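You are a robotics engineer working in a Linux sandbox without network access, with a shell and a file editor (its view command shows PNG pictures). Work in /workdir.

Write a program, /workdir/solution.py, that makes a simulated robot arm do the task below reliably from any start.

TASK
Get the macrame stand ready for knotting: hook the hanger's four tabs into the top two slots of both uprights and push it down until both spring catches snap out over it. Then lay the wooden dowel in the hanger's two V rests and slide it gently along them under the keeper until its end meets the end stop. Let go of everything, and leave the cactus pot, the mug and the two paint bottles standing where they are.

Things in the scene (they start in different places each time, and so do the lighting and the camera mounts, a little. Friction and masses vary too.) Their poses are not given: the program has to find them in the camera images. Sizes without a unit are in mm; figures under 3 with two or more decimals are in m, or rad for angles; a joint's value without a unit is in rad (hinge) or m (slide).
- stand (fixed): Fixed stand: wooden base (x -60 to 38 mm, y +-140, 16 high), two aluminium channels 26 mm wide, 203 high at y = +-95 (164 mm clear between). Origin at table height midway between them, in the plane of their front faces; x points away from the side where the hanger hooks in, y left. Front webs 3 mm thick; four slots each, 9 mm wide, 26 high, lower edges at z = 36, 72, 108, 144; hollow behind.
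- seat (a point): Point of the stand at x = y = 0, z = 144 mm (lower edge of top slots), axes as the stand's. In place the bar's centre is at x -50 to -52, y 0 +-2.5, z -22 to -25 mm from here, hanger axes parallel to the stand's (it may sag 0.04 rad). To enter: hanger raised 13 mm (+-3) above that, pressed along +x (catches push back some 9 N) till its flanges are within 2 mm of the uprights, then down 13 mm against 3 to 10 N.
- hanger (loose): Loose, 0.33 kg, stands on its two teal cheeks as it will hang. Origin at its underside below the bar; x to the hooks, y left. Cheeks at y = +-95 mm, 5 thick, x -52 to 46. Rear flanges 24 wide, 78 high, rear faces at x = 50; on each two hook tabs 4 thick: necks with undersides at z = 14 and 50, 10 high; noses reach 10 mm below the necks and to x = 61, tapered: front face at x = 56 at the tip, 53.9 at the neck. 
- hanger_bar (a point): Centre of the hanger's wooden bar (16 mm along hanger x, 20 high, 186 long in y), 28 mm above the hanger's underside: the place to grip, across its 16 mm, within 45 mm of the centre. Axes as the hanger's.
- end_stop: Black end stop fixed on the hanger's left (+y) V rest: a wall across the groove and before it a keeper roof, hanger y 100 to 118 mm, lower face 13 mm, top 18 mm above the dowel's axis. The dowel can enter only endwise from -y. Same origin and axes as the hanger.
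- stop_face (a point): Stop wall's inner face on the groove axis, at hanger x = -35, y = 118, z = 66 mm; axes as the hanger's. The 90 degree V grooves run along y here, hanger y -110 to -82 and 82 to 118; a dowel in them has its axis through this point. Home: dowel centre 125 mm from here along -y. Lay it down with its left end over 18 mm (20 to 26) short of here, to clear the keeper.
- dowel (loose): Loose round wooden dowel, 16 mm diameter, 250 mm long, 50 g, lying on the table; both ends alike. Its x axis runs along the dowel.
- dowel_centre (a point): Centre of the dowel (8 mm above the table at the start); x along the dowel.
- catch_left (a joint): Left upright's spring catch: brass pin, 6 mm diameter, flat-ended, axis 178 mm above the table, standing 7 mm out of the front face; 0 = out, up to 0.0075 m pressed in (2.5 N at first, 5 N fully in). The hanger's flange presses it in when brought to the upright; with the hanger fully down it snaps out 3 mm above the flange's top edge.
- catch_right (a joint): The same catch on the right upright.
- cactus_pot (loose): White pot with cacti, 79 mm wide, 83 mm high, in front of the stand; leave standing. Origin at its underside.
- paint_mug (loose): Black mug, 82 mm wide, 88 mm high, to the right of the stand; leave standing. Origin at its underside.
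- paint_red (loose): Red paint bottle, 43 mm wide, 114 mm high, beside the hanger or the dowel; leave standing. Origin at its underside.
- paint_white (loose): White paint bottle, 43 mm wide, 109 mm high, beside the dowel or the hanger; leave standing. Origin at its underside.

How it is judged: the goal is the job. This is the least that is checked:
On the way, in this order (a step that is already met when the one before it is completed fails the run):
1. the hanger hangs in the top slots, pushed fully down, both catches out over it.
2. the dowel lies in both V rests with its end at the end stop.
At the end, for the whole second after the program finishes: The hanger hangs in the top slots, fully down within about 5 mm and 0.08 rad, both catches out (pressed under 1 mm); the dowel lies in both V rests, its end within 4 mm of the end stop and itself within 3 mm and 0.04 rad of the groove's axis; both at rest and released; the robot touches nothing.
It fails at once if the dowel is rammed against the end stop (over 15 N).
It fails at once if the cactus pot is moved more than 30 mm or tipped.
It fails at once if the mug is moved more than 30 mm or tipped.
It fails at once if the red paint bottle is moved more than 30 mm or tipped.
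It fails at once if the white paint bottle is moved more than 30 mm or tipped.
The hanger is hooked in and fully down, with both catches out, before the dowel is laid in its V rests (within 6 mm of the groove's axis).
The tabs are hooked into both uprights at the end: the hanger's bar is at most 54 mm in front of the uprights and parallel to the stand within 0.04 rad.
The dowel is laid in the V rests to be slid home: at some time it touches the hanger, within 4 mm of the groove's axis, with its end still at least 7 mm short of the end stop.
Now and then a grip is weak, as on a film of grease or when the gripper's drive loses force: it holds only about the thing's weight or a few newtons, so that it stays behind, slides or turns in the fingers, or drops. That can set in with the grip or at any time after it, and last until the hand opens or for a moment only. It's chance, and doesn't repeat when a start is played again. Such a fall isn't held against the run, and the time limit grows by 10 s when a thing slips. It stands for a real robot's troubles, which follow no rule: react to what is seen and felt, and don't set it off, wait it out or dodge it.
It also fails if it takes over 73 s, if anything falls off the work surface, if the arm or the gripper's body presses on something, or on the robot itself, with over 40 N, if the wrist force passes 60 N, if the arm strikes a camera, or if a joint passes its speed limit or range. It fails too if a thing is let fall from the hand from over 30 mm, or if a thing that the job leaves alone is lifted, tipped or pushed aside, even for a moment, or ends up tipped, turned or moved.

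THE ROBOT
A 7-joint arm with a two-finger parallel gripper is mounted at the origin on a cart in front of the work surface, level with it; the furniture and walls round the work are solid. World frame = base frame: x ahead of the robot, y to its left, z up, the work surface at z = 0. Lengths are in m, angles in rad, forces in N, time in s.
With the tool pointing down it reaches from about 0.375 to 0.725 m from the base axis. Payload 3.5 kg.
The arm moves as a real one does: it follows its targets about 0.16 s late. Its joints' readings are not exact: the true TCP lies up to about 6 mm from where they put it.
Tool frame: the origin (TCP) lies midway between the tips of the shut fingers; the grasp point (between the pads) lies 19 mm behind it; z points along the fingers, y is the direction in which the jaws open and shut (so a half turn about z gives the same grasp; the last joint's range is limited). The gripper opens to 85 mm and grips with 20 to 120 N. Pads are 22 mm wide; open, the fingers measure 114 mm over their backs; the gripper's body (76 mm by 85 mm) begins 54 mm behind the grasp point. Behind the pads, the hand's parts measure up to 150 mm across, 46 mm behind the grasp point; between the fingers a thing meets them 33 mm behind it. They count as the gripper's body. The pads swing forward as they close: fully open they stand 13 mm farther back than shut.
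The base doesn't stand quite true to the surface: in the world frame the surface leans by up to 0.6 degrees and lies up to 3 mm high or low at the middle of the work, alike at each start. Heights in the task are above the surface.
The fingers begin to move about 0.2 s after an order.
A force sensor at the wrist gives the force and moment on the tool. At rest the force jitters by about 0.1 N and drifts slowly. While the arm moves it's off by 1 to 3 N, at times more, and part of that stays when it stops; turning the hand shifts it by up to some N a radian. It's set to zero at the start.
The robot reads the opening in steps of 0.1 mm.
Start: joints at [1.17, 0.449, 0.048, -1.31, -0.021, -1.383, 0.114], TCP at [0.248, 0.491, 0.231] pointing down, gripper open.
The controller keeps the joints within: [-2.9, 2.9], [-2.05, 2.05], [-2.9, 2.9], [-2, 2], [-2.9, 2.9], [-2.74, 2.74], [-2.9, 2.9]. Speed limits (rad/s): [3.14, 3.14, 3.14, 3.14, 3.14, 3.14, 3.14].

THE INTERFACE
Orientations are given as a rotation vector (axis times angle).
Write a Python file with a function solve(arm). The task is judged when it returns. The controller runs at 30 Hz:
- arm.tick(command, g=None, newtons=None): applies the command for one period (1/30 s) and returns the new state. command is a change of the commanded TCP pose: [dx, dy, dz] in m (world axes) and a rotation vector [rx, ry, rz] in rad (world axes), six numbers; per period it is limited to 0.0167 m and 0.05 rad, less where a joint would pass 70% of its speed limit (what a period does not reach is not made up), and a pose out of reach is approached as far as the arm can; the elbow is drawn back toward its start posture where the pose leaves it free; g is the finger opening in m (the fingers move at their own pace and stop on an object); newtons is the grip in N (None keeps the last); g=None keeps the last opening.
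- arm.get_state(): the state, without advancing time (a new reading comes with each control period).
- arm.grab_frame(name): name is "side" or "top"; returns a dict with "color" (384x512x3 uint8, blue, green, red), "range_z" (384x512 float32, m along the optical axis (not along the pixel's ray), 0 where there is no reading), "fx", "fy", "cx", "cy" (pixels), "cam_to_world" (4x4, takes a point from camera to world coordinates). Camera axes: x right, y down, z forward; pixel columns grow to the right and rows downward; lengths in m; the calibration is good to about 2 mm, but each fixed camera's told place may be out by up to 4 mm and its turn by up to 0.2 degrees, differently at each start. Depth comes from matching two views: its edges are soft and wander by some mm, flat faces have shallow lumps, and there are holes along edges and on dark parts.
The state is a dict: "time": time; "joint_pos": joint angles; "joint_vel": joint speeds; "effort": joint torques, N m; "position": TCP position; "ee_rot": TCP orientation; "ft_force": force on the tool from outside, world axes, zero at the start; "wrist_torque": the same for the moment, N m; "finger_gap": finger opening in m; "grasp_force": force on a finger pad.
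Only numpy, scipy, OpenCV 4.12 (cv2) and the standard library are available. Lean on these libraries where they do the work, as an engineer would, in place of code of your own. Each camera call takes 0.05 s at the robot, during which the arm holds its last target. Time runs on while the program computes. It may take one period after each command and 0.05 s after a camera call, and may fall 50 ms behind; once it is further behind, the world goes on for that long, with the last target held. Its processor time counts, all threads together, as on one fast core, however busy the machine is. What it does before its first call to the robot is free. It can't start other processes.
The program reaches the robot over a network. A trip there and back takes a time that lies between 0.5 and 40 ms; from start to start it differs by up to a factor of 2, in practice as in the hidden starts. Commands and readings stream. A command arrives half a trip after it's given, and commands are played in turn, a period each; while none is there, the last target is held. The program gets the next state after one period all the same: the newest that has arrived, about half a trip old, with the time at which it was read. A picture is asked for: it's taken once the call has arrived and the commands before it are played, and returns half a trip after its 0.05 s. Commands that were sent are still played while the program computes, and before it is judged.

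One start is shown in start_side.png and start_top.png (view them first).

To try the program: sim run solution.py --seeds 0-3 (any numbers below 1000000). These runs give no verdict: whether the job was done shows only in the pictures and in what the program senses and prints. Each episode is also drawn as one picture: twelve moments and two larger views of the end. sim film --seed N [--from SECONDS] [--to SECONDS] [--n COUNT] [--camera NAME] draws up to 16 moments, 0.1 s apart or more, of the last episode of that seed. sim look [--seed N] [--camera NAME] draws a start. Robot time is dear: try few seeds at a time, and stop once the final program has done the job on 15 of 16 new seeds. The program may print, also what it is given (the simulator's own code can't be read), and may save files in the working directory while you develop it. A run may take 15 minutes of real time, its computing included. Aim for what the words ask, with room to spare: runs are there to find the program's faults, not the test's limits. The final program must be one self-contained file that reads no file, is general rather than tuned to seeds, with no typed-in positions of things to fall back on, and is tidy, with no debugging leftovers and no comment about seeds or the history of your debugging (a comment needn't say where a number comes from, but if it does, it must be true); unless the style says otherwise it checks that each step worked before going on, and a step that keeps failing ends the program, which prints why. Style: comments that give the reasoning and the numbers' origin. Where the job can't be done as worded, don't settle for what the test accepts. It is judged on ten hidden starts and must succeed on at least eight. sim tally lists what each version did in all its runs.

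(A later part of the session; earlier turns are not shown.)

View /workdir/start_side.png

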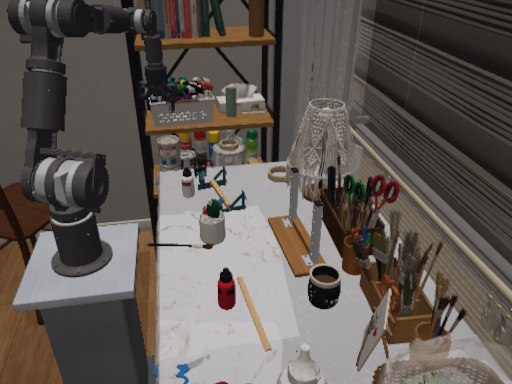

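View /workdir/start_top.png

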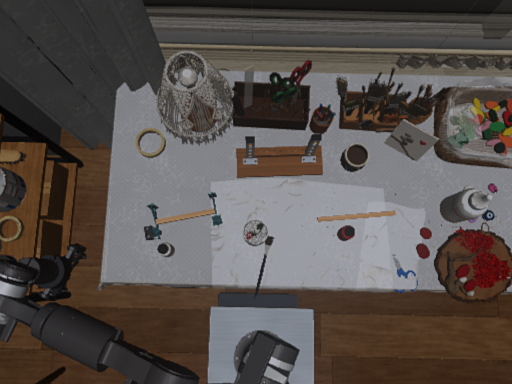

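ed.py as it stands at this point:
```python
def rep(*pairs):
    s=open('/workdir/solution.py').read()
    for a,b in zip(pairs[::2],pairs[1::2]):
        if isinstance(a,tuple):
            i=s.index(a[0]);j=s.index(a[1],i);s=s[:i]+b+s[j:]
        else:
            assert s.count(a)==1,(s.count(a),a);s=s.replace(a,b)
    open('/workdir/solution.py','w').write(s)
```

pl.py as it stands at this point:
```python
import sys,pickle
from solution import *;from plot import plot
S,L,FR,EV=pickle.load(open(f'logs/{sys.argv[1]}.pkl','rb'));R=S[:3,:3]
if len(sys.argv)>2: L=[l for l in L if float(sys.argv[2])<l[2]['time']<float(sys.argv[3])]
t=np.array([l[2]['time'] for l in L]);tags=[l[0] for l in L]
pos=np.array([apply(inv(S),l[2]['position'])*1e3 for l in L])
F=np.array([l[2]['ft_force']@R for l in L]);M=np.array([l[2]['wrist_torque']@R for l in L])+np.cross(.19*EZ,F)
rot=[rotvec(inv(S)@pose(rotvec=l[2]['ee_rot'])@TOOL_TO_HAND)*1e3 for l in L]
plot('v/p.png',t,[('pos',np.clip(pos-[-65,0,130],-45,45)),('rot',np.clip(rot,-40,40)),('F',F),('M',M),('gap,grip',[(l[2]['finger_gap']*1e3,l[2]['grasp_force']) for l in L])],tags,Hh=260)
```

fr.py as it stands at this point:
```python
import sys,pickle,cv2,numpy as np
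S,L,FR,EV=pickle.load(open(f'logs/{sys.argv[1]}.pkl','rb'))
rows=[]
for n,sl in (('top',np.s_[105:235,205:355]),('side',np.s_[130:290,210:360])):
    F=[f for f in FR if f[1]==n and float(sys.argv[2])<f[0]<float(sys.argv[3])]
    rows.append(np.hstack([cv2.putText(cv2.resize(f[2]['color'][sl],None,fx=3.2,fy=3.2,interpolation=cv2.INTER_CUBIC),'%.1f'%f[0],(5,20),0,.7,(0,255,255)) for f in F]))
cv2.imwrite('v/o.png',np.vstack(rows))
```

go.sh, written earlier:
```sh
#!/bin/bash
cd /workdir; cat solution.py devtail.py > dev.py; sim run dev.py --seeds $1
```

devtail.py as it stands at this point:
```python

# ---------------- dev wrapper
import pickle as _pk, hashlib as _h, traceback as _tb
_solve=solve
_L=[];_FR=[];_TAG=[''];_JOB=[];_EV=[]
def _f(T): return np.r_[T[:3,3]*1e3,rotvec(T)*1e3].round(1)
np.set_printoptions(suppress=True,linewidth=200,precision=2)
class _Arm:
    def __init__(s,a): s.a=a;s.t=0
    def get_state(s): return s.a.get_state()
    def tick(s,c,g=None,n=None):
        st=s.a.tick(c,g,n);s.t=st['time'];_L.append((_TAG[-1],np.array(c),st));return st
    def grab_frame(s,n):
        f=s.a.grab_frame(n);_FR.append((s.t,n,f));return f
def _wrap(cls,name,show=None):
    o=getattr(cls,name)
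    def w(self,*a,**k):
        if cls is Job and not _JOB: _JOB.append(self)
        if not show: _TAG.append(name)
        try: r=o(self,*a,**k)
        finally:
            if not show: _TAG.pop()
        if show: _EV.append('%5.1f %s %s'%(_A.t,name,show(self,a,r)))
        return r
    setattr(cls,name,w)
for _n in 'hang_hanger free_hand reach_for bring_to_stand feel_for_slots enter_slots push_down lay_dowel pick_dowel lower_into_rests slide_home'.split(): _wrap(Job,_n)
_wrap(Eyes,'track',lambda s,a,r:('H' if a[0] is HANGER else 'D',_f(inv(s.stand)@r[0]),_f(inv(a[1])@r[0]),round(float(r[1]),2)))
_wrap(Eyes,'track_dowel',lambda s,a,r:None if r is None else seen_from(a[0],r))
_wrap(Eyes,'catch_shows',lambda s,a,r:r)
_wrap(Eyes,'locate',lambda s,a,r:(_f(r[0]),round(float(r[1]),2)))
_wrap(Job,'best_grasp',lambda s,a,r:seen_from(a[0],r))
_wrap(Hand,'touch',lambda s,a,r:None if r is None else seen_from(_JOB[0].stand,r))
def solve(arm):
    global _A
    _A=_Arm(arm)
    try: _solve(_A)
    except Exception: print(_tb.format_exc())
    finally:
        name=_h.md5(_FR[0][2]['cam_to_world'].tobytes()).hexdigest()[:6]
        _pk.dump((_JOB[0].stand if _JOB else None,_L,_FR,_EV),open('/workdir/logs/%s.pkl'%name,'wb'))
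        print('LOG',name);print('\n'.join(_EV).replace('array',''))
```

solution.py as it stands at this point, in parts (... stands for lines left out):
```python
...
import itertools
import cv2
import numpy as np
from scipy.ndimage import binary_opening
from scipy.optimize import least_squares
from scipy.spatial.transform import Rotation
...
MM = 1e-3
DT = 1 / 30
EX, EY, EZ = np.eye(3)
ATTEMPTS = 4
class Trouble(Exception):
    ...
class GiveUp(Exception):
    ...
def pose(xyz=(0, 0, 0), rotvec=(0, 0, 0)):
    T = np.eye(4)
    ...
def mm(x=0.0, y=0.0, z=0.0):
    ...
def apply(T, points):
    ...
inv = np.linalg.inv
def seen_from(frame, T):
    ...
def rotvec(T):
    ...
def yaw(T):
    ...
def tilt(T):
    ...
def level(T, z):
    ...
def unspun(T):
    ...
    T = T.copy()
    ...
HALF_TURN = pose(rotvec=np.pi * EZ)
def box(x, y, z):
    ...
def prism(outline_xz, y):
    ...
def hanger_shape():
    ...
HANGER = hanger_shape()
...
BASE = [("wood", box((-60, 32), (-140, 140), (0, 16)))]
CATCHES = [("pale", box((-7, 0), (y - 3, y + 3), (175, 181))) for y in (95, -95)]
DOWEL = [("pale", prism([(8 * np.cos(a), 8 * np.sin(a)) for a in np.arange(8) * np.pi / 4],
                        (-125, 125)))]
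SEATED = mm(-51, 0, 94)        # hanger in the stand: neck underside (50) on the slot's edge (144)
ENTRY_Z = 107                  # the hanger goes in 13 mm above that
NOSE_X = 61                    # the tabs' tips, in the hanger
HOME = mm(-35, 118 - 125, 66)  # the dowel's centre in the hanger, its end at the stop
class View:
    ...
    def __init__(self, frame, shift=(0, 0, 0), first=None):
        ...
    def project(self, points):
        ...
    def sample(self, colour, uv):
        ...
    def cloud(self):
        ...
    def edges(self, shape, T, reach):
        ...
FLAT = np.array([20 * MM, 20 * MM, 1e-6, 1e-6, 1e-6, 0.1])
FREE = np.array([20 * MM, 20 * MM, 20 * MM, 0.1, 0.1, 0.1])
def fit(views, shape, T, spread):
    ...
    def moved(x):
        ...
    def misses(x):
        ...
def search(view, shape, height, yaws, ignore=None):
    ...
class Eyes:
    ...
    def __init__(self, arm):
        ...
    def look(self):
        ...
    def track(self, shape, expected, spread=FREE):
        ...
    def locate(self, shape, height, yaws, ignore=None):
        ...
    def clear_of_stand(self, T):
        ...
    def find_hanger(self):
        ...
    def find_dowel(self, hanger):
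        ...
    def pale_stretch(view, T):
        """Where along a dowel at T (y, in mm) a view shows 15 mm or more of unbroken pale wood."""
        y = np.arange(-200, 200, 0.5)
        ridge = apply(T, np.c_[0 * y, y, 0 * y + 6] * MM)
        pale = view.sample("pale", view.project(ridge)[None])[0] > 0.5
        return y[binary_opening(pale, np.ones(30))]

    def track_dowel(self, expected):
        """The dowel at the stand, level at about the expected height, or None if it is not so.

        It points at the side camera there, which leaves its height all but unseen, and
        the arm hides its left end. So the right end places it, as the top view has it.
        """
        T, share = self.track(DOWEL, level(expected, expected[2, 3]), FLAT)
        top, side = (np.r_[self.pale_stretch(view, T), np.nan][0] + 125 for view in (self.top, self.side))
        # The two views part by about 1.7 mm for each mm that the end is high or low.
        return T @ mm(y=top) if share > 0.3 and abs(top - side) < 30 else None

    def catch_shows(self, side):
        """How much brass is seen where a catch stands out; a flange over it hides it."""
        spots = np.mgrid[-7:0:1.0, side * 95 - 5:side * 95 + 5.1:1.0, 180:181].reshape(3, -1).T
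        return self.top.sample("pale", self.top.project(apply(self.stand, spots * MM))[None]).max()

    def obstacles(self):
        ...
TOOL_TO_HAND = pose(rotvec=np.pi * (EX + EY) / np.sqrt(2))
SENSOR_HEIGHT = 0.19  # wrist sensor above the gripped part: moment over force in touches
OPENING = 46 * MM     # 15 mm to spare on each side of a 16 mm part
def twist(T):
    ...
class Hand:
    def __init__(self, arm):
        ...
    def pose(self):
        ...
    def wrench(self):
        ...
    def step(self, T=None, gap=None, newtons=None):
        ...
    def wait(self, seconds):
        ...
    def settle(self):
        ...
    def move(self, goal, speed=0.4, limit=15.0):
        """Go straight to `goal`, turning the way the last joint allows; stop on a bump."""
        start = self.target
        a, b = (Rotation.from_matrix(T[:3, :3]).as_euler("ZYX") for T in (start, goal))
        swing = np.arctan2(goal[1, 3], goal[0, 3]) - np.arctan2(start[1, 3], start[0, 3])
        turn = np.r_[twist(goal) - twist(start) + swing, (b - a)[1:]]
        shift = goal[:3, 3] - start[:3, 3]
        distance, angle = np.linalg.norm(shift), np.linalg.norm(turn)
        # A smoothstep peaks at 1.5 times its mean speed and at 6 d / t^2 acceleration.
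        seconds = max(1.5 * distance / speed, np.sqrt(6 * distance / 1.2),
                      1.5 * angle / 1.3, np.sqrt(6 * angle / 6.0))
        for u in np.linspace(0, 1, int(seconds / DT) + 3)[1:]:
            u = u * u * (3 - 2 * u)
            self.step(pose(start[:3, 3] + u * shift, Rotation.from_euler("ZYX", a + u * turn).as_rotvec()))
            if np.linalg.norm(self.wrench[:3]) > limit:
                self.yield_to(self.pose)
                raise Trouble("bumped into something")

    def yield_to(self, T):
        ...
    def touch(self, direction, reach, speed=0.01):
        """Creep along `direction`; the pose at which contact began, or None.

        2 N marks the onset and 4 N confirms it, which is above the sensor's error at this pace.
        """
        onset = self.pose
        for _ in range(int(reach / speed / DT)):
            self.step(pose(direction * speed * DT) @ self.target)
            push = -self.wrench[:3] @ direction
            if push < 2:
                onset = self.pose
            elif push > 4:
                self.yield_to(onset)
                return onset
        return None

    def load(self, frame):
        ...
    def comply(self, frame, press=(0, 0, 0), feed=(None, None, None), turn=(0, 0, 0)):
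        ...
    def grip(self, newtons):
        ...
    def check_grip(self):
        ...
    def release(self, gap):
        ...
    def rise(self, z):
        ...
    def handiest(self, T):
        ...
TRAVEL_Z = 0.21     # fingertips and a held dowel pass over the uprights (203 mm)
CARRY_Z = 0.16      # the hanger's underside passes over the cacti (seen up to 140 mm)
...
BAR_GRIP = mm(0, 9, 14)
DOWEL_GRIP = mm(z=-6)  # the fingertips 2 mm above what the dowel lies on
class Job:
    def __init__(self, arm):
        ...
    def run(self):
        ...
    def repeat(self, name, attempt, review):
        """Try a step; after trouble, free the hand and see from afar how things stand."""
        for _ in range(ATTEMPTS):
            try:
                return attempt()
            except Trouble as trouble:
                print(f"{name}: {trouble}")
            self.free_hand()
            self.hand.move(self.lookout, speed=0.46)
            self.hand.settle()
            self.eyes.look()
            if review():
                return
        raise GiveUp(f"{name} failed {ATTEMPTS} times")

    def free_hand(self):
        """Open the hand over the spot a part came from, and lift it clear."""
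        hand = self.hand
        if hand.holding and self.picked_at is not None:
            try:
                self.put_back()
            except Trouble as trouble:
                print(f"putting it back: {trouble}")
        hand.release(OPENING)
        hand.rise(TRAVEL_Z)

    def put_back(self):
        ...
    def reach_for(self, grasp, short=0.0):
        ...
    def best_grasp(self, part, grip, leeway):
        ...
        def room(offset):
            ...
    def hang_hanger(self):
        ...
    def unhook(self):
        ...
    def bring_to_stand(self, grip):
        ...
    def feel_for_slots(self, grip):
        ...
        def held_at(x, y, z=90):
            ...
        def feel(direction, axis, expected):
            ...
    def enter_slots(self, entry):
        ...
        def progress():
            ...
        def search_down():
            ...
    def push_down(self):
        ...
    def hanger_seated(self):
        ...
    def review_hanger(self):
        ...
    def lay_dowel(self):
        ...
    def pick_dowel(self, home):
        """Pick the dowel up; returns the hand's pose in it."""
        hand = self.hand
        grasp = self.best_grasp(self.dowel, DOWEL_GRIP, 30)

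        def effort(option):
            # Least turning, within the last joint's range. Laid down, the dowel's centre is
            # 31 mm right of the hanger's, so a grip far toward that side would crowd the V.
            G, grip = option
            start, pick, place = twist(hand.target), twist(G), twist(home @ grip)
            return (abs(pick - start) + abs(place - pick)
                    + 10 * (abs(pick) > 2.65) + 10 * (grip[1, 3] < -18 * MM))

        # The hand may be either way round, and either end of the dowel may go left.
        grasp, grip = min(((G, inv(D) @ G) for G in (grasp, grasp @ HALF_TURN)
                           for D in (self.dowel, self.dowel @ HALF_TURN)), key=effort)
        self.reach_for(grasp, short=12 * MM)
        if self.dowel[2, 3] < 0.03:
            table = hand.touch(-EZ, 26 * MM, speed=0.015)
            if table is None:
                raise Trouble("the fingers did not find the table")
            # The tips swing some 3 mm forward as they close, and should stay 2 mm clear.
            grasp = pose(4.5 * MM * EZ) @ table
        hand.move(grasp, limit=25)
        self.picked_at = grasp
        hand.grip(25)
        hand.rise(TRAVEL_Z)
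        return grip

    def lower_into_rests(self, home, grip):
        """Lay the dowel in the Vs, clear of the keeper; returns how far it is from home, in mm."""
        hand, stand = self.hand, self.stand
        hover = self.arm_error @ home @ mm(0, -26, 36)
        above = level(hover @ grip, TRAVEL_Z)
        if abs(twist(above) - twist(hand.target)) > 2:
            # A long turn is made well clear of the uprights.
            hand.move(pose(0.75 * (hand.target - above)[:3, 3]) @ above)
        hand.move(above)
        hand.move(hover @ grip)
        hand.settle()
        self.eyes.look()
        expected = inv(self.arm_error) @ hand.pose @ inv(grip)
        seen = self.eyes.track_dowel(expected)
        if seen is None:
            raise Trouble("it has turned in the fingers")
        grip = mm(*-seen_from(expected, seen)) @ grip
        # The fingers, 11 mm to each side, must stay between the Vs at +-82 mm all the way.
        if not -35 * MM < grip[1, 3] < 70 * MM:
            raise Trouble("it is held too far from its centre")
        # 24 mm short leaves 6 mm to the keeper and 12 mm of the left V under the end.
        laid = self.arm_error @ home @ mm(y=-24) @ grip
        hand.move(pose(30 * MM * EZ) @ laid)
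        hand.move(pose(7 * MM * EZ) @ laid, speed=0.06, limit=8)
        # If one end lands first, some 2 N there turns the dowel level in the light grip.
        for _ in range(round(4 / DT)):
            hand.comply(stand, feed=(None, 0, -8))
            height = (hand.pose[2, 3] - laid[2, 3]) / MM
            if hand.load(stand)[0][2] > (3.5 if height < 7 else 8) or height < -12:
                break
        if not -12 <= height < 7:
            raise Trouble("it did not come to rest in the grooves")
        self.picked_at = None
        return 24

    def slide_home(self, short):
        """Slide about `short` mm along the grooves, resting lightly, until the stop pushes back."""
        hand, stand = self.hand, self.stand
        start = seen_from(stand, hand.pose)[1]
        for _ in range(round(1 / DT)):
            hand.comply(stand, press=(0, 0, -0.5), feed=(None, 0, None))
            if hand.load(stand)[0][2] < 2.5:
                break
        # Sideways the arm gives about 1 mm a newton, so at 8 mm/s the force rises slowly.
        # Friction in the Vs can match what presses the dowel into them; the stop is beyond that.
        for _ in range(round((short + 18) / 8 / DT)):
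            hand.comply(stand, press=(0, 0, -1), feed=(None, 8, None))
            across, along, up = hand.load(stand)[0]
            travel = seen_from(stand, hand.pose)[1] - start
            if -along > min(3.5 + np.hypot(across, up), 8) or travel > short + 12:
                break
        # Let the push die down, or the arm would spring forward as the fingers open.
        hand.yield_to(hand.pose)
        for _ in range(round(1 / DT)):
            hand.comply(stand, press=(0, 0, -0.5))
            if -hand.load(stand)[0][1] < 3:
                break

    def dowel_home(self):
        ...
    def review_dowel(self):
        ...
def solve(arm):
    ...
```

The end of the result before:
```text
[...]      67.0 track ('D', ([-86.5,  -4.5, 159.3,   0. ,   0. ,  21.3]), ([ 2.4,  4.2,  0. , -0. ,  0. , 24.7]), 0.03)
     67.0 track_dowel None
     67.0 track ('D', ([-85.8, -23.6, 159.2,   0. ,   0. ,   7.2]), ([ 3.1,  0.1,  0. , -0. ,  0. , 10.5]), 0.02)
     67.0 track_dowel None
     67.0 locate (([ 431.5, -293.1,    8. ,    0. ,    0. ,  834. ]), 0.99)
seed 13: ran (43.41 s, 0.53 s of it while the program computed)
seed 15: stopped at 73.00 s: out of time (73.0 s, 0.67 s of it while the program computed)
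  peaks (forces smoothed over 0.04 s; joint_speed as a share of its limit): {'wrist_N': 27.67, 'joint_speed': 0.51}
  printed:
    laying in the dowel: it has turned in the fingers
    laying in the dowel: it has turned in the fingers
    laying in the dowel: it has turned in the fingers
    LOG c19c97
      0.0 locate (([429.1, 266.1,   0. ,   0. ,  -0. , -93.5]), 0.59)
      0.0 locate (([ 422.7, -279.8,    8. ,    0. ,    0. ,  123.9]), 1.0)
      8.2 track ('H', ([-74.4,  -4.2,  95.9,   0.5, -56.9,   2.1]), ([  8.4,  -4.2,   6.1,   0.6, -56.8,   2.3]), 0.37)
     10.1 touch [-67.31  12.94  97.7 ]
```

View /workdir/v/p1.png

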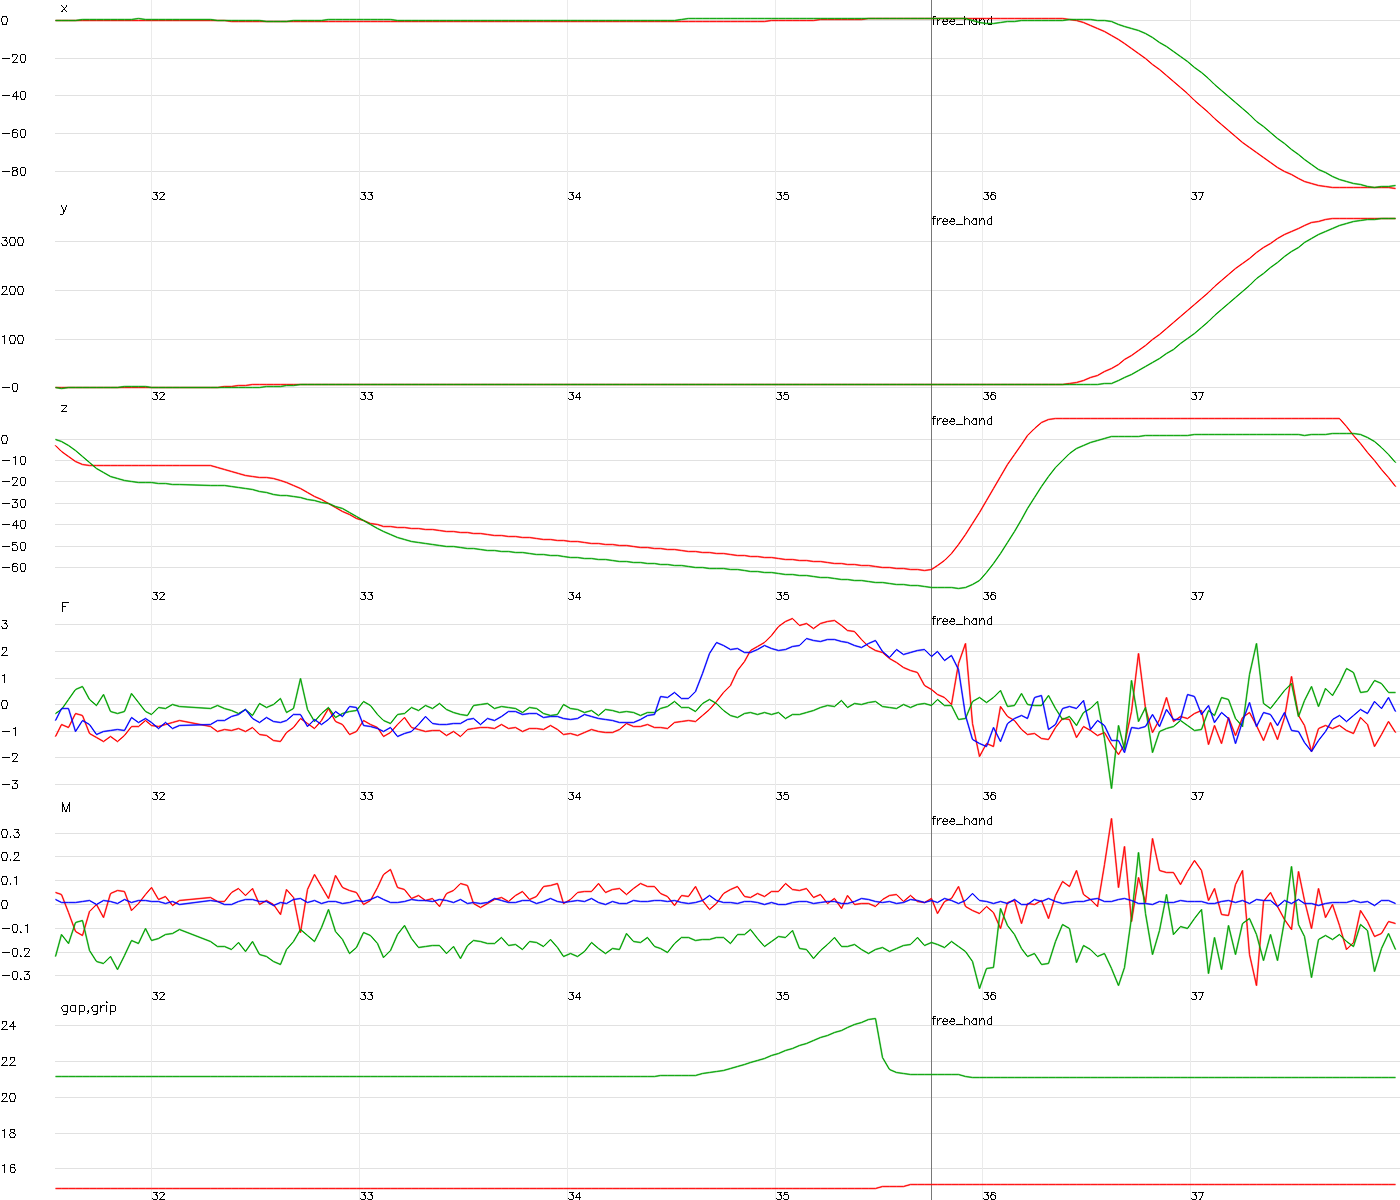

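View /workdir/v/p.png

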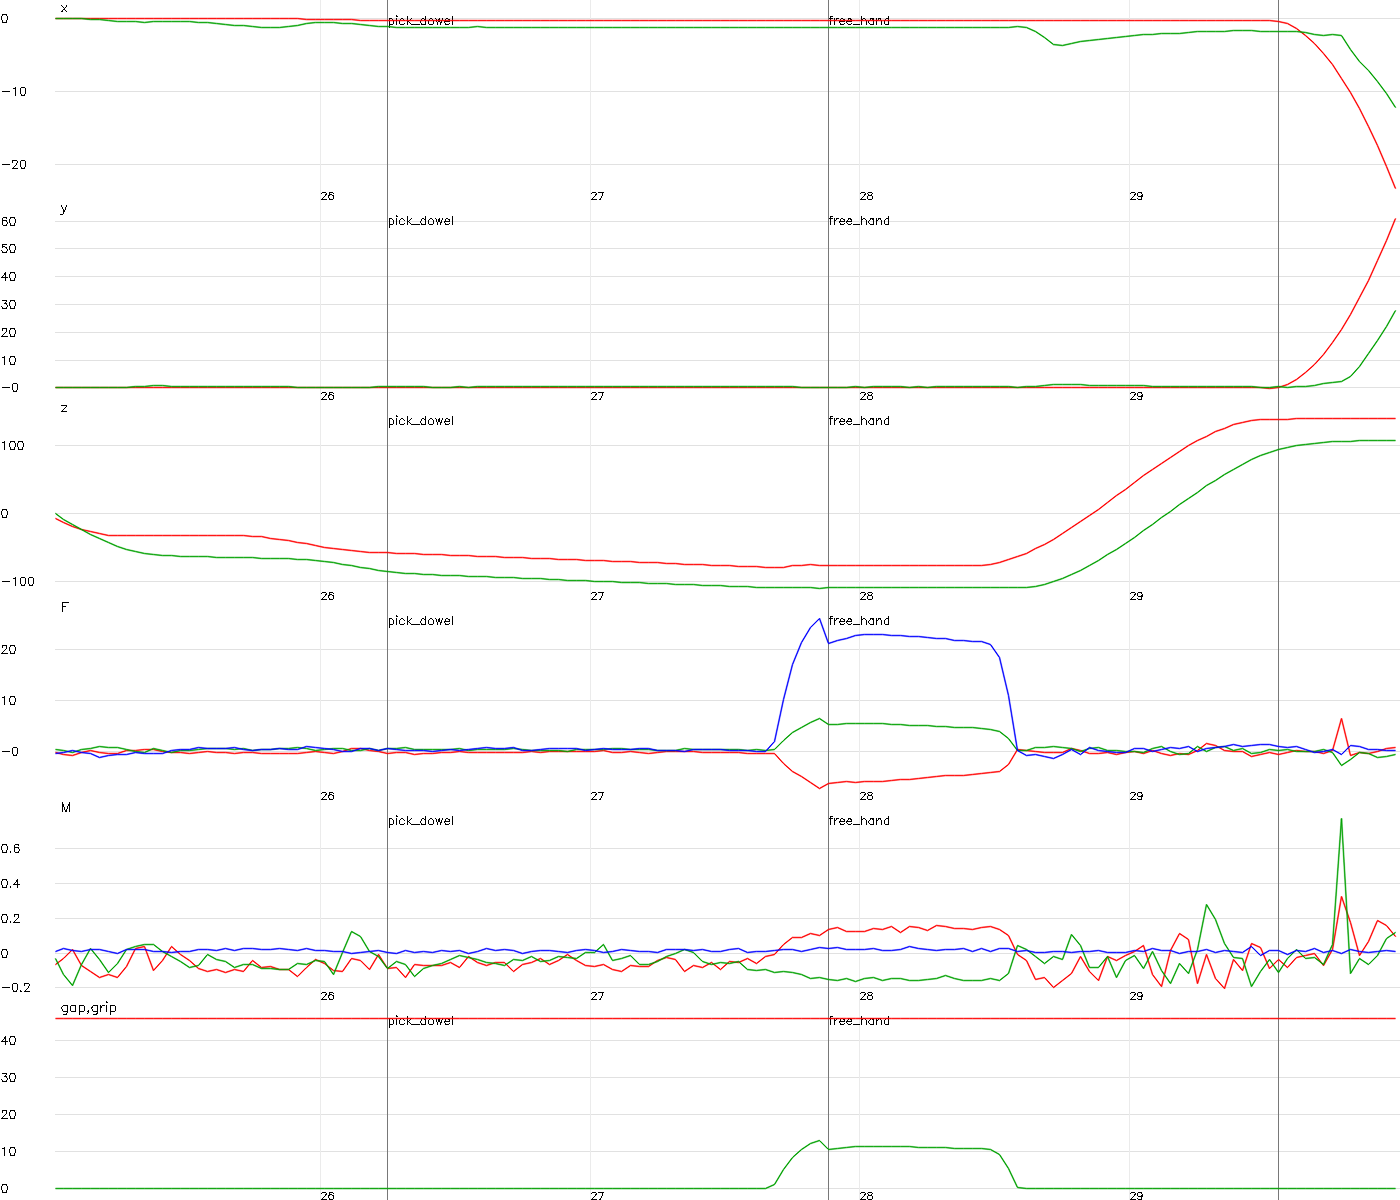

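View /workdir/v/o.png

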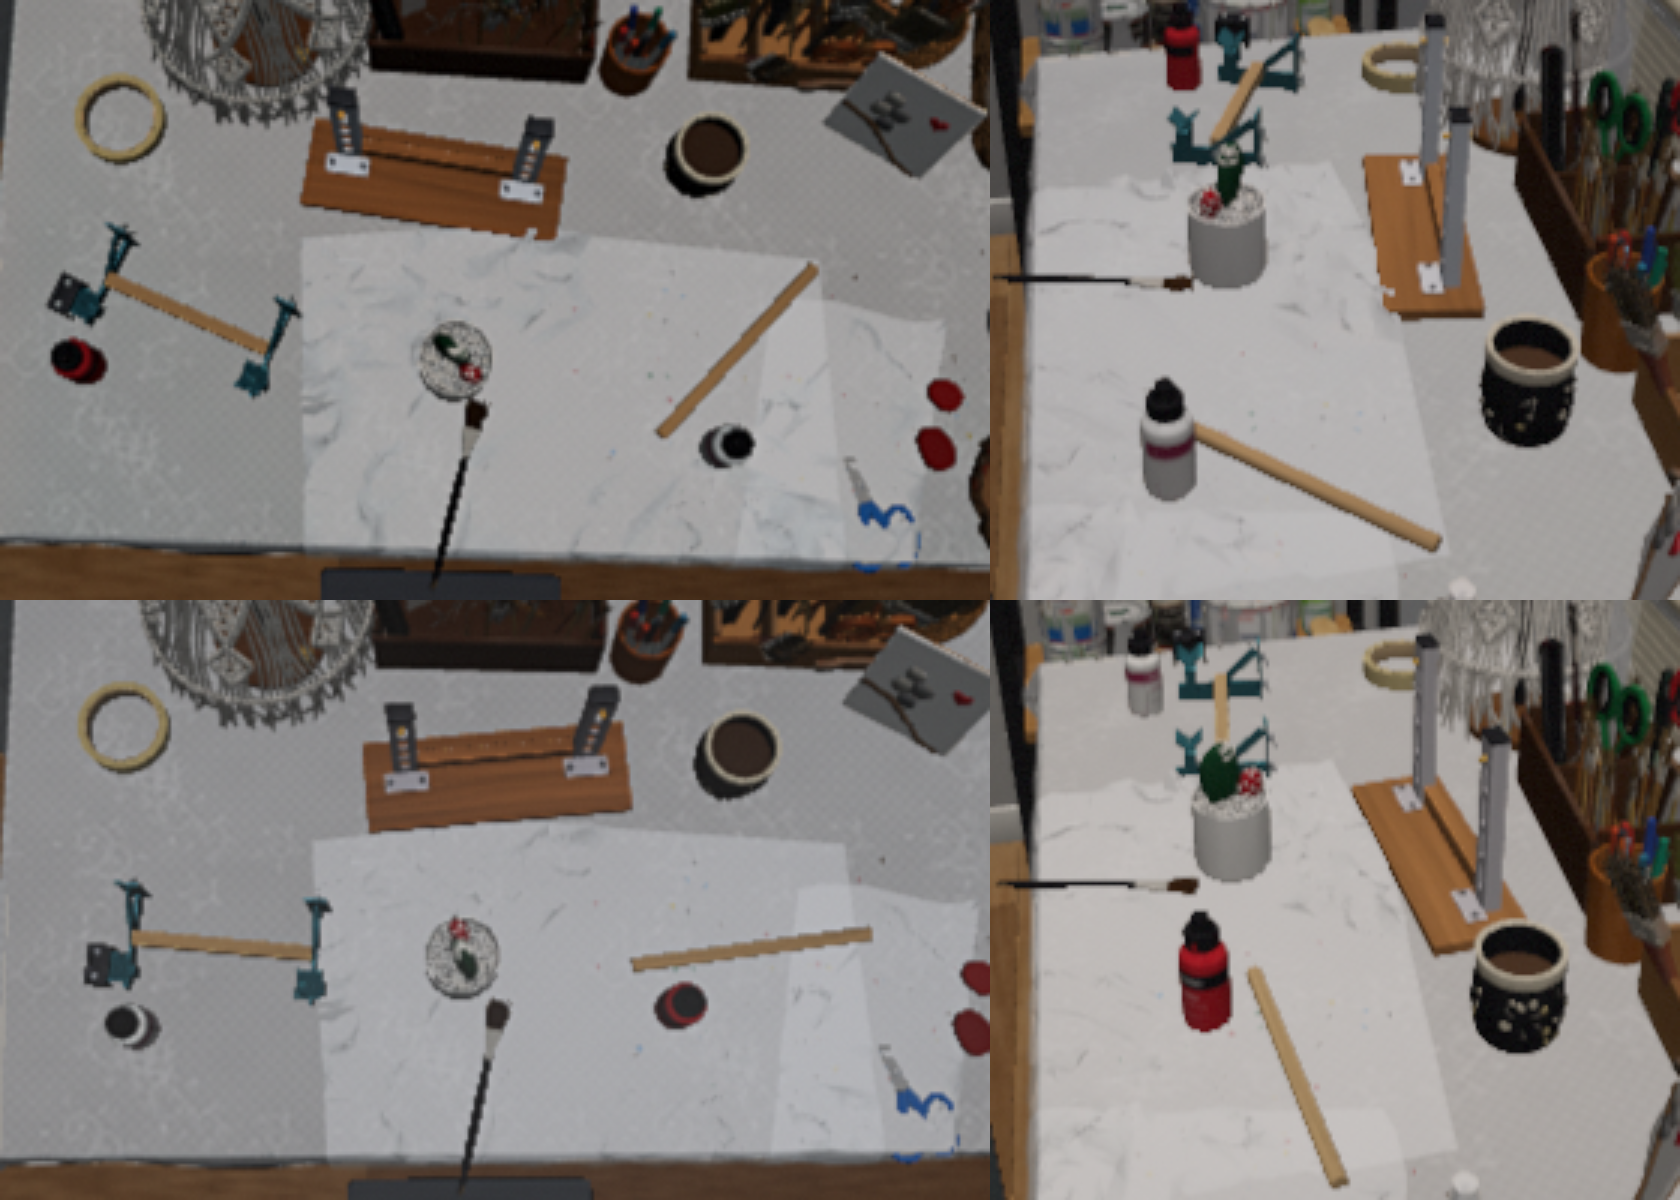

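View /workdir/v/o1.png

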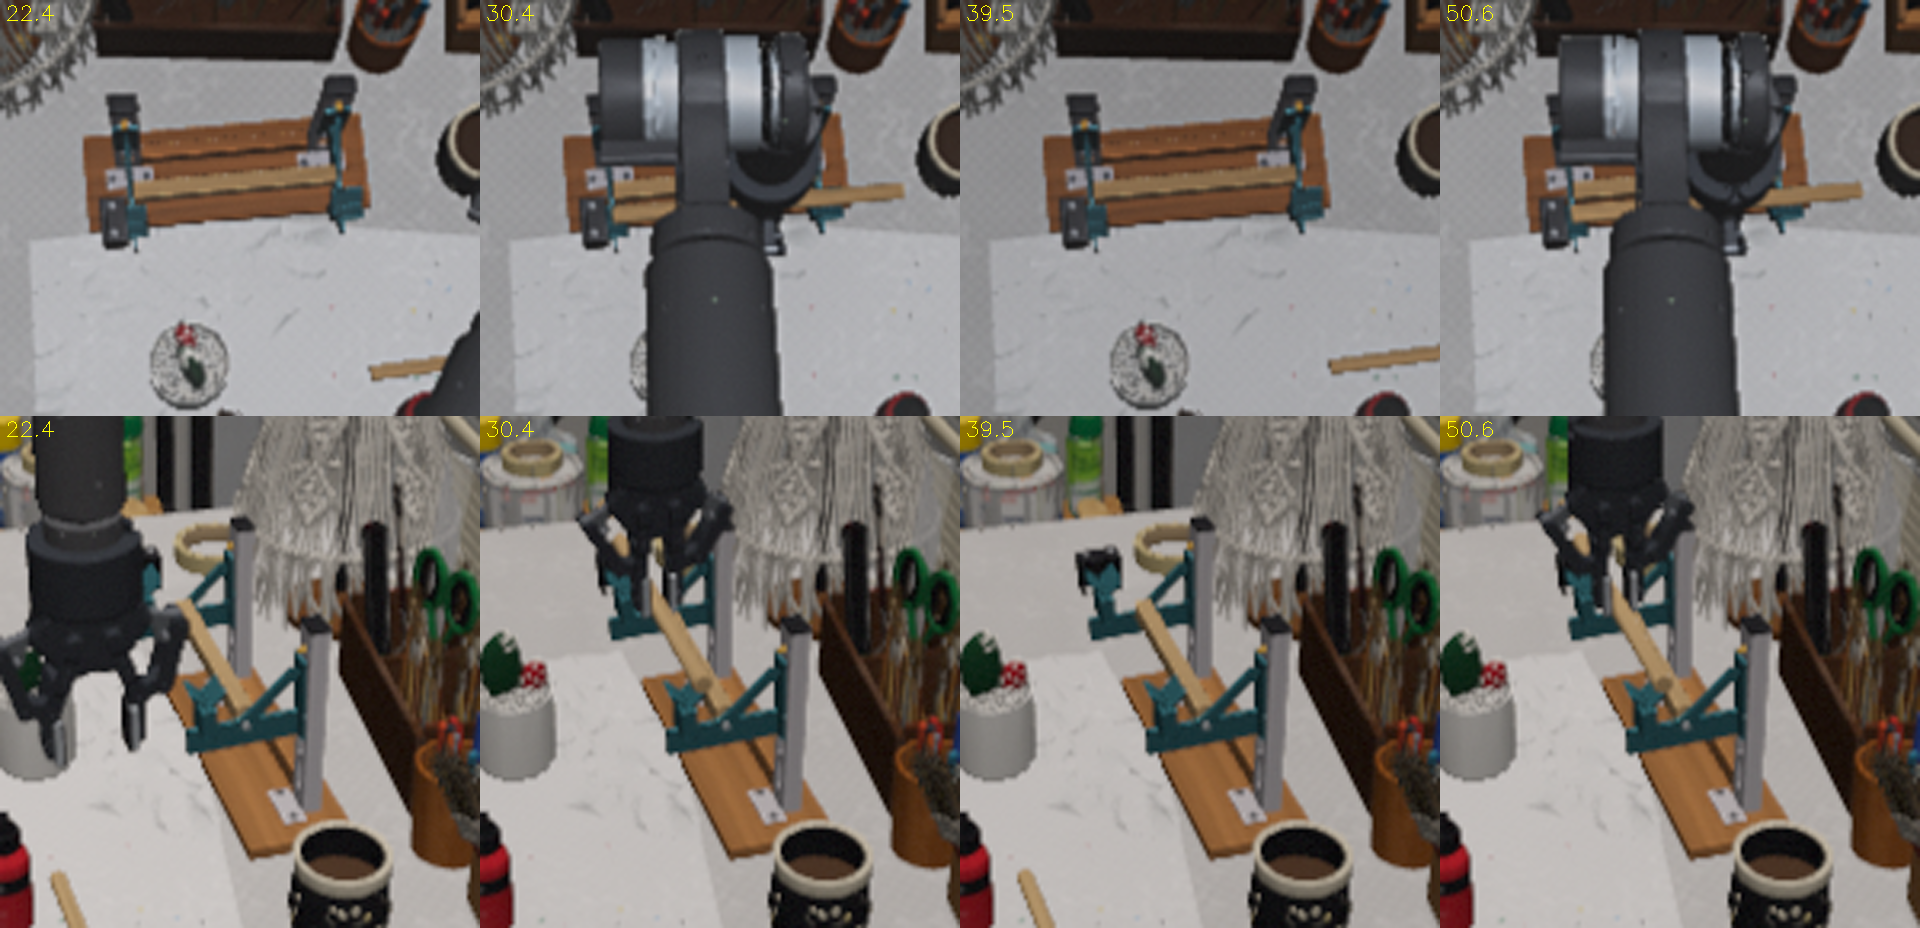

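```bash
cd /workdir; python3 - <<'E'
from ed import rep
rep(('        top, side = (np.r_','    def catch_shows'),'''        top, side = self.pale_stretch(self.top, T), self.pale_stretch(self.side, T)
        # From the side, an end that is 18 mm too high seems to stop 30 mm early. Seeming
        # to reach too far proves nothing: the hanger's bar can lie right behind it.
        if share < 0.2 or not len(top) or not len(side) or side[0] > top[0] + 30:
            return None
        return T @ mm(y=top[0] + 125)

''',
'''shows 15 mm or more of unbroken pale wood."""''','''shows 20 mm or more of unbroken pale wood."""''','np.ones(30)','np.ones(40)',
'''        for u in np.linspace(0, 1, int(seconds / DT) + 3)[1:]:
''','''        resisted = 0
        for u in np.linspace(0, 1, int(seconds / DT) + 3)[1:]:
''',
'''            if np.linalg.norm(self.wrench[:3]) > limit:
''','''            # A single high reading can be the sensor's; a force from behind is being left.
            force = self.wrench[:3]
            resisted = resisted + 1 if np.linalg.norm(force) > limit and force @ shift <= 0 else 0
            if resisted > 1:
''',
'''                self.yield_to(onset)
''','''                self.yield_to(pose(-direction * MM) @ onset)
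''',
'26 * MM, speed=0.015)','26 * MM, speed=0.012)','short=12 * MM','short=8 * MM',
'hand.move(grasp, limit=25)','hand.move(grasp)',
('        for _ in range(ATTEMPTS):','    def free_hand'),'''        for tried in range(ATTEMPTS):
            try:
                if tried:
                    self.free_hand()
                    self.hand.move(self.lookout, speed=0.46)
                    self.hand.settle()
                    self.eyes.look()
                    if review():
                        return
                return attempt()
            except Trouble as trouble:
                print(f"{name}: {trouble}")
        raise GiveUp(f"{name} failed {ATTEMPTS} times")

''',
('        # If one end lands first','    def slide_home'),'''        # If one end lands first, some 2 N there turns the dowel level in the light grip.
        # In a weak grip it lands unfelt and slides up the pads, hence the limit and the look.
        for _ in range(round(4 / DT)):
            hand.comply(stand, feed=(None, 0, -8))
            height = (hand.pose[2, 3] - laid[2, 3]) / MM
            if hand.load(stand)[0][2] > (3.5 if height < 7 else 8) or height < -12:
                break
        self.eyes.look()
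        seen = self.eyes.track_dowel(home @ mm(y=-24))
        if height >= 7 or seen is None or (abs(seen_from(home, seen)) > (7, 35, 7)).any():
            raise Trouble("it did not come to rest in both grooves")
        self.picked_at = None
        return -seen_from(home, seen)[1]

''')
E
cat >> devtail.py <<'E'
E
python3 - <<'E'
s=open('/workdir/devtail.py').read()
s=s.replace('''        st=s.a.tick(c,g,n)''','''        if _INJ and _TAG[-1]==_INJ[0] and not hasattr(s,'t0'): s.t0=s.t+_INJ[1];s.k=0
        if hasattr(s,'t0') and s.t>s.t0:
            s.k+=1
            if s.k==1: g=_INJ[2];_EV.append('%5.1f INJECT'%s.t)
            if s.k==_INJ[3]: g=0.
        st=s.a.tick(c,g,n)''').replace('_L=[];','_INJ=None\n_L=[];')
open('/workdir/devtail.py','w').write(s)
E
./go.sh 12-12 > r.txt; ./go.sh 15-15 >> r.txt; ./go.sh 18-23 >> r.txt; grep -v -e catch_sh -e ' track (' -e locate -e touch -e best_ -e drawn r.txt
```

```text
seed 12: ran (44.23 s, 0.61 s of it while the program computed)
  peaks (forces smoothed over 0.04 s; joint_speed as a share of its limit): {'wrist_N': 28.97, 'joint_speed': 0.29}
  printed:
    done: the hanger is hooked in and the dowel is at its stop
    LOG a4d9b3
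     33.5 track_dowel [-0.61  5.28  0.  ]
     36.1 track_dowel [ 1.47  1.28 -0.  ]
     42.8 track_dowel [ 0.83  1.37 -0.07]
1 run
seed 15: ran (41.18 s, 0.62 s of it while the program computed)
  peaks (forces smoothed over 0.04 s; joint_speed as a share of its limit): {'wrist_N': 28.24, 'joint_speed': 0.36}
  printed:
    done: the hanger is hooked in and the dowel is at its stop
    LOG c19c97
     30.6 track_dowel [-1.37  1.92 -0.  ]
     33.3 track_dowel [0.5  1.38 0.  ]
     39.8 track_dowel [ 1.34  0.09 -0.09]
1 run
seed 18: ran (45.91 s, 0.54 s of it while the program computed)
  peaks (forces smoothed over 0.04 s; joint_speed as a share of its limit): {'wrist_N': 28.1, 'joint_speed': 0.41}
  printed:
    done: the hanger is hooked in and the dowel is at its stop
    LOG 0a0134
     35.1 track_dowel [-1.24 14.33 -0.  ]
     37.8 track_dowel [0.2  0.04 0.  ]
     44.5 track_dowel [ 1.32  1.44 -0.11]
seed 19: ran (40.98 s, 0.61 s of it while the program computed)
  peaks (forces smoothed over 0.04 s; joint_speed as a share of its limit): {'wrist_N': 30.1, 'joint_speed': 0.34}
  printed:
    done: the hanger is hooked in and the dowel is at its stop
    LOG 801263
     30.7 track_dowel [-0.73  2.96  0.  ]
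     33.1 track_dowel [0.7 0.7 0. ]
     39.5 track_dowel [ 2.24 -0.   -0.19]
seed 20: ran (45.76 s, 0.65 s of it while the program computed)
  peaks (forces smoothed over 0.04 s; joint_speed as a share of its limit): {'wrist_N': 26.09, 'joint_speed': 0.41}
  printed:
    done: the hanger is hooked in and the dowel is at its stop
    LOG 5808dd
     34.5 track_dowel [-0.91 -6.71 -0.  ]
     37.2 track_dowel [0.31 0.53 0.  ]
     44.3 track_dowel [ 1.03 -0.69 -0.06]
seed 21: ran (74.73 s, 1.03 s of it while the program computed)
  peaks (forces smoothed over 0.04 s; joint_speed as a share of its limit): {'wrist_N': 32.31, 'joint_speed': 0.36}
  printed:
    hooking in the hanger: the tabs did not find the slots
    done: the hanger is hooked in and the dowel is at its stop
    LOG 6cc4d0
     65.4 track_dowel [-2.61 -1.07 -0.  ]
     67.0 track_dowel [ 2.2  -1.16  0.  ]
     73.3 track_dowel [ 2.67  0.5  -0.2 ]
seed 22: ran (42.44 s, 0.47 s of it while the program computed)
  peaks (forces smoothed over 0.04 s; joint_speed as a share of its limit): {'wrist_N': 30.27, 'joint_speed': 0.57}
  printed:
    done: the hanger is hooked in and the dowel is at its stop
    LOG 6d2e50
     32.3 track_dowel [-1.73 -5.88 -0.  ]
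     34.9 track_dowel [0.14 0.71 0.  ]
     41.0 track_dowel [ 1.01 -0.29 -0.06]
seed 23: ran (42.73 s, 0.36 s of it while the program computed)
  peaks (forces smoothed over 0.04 s; joint_speed as a share of its limit): {'wrist_N': 27.01, 'joint_speed': 0.42}
  printed:
    done: the hanger is hooked in and the dowel is at its stop
    LOG e225bd
     32.5 track_dowel [0.09 4.6  0.01]
     34.9 track_dowel [0.68 0.38 0.  ]
     41.3 track_dowel [ 2.05  0.24 -0.14]
6 run
```

```bash
cd /workdir; sed -n '/^seed 21: /,/^seed 22: /p' r.txt; python3 pl.py 6cc4d0 8 40;python3 fr.py 6cc4d0 5 55
```

View /workdir/v/p.png

```bash
cd /workdir; sim film --seed 21 --from 12 --to 32 --n 16 --camera side
```

```text
seed 21: ran (74.73 s, 1.03 s of it while the program computed)
  peaks (forces smoothed over 0.04 s; joint_speed as a share of its limit): {'wrist_N': 32.31, 'joint_speed': 0.36}
  printed:
    hooking in the hanger: the tabs did not find the slots
    done: the hanger is hooked in and the dowel is at its stop
    LOG 6cc4d0
      0.0 locate (([ 440.1,  260.2,    0. ,    0. ,   -0. , -320.4]), 0.6)
      0.0 locate (([ 450. , -273. ,    8. ,   -0. ,    0. , 1569.4]), 0.99)
      8.4 track ('H', ([-71. ,  -6.8,  95.4,  -2.1, -42.1,   0.4]), ([ 11.6,  -6.8,   5.5,  -2.2, -41.1,   0.2]), 0.38)
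     10.4 touch [-70.97  15.18  98.3 ]
     13.0 touch [-65.6   28.83  98.73]
     33.5 track ('H', ([-59.9, -10.6,  90. , -12.9, -10.8,  49.5]), ([ -8.9, -10.6,  -4. , -12.9, -10.8,  49.5]), 0.01)
     33.5 catch_shows 1.924627
     33.5 catch_shows 1.3889872
     33.5 locate (([ 444.6,  260.5,    0. ,    0. ,   -0. , -316. ]), 0.59)
     33.5 locate (([ 450. , -273. ,    8. ,   -0. ,   -0. , 1569.4]), 0.99)
     41.7 track ('H', ([-71.2,  -6.7,  95.4,  -2. , -43.7,   0.9]), ([ 11.6,  -6.9,   5.5,  -2.2, -43.3,   1. ]), 0.38)
     43.5 touch [-71.62  15.37  98.18]
     46.2 touch [-66.25  28.51  98.64]
     53.1 track ('H', ([-50.4,  -3.3,  96.5,   2.3, -64.7,   7.8]), ([  0.6,  -3.3,  -1.5,   2.3, -64.7,   7.8]), 0.36)
     56.6 track ('H', ([-50.1,  -2.2,  95.2,  -0.4, -76.3,   4. ]), ([  0.9,  -2.2,   1.2,  -0.4, -76.3,   4. ]), 0.5)
     56.6 catch_shows 2.2132468
     56.6 catch_shows 1.8691944
     56.6 best_grasp [ 0. -5. -6.]
     60.5 touch [-175.23 -230.99   -5.07]
     65.4 track ('D', ([-93.5, -37. , 194. ,  -0. ,  -0. ,  -4.1]), ([-2.6, -1.6,  0. , -0. , -0. , -4.4]), 0.41)
     65.4 track_dowel [-2.61 -1.07 -0.  ]
     67.0 track ('D', ([-87.8, -34.5, 158.4,  -0. ,   0. ,  -1. ]), ([ 2.2, -1.2,  0. , -0. ,  0. , -1. ]), 0.49)
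     67.0 track_dowel [ 2.2  -1.16  0.  ]
     73.3 track ('D', ([-87.4, -11.4, 158.4,  -0. ,   0. ,  -5.6]), ([ 2.7, -2. ,  0. , -0. ,  0. , -9.6]), 0.54)
     73.3 track_dowel [ 2.67  0.5  -0.2 ]
seed 22: ran (42.44 s, 0.47 s of it while the program computed)
```

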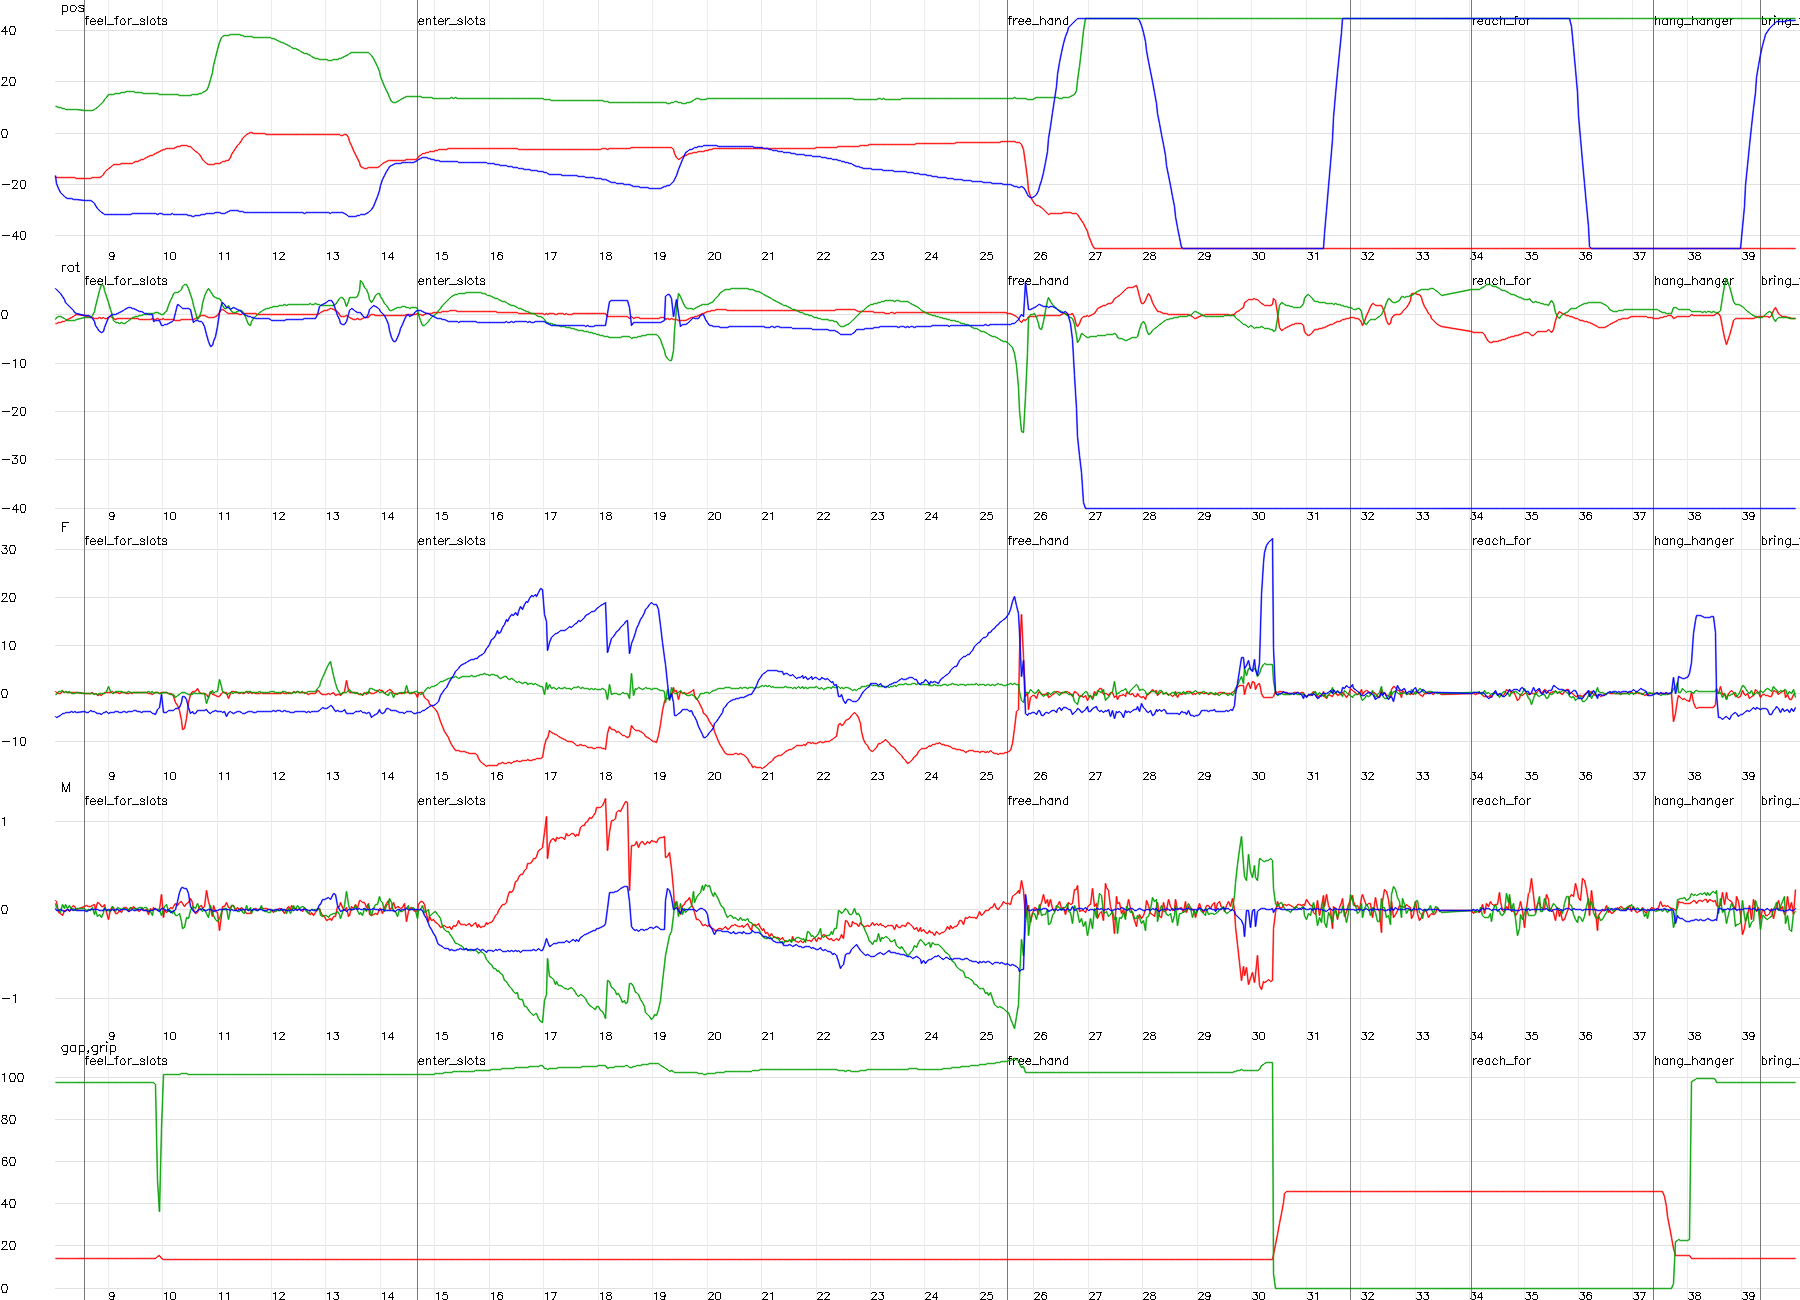

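```text
picture: /workdir/pics/part_0_21.png
```

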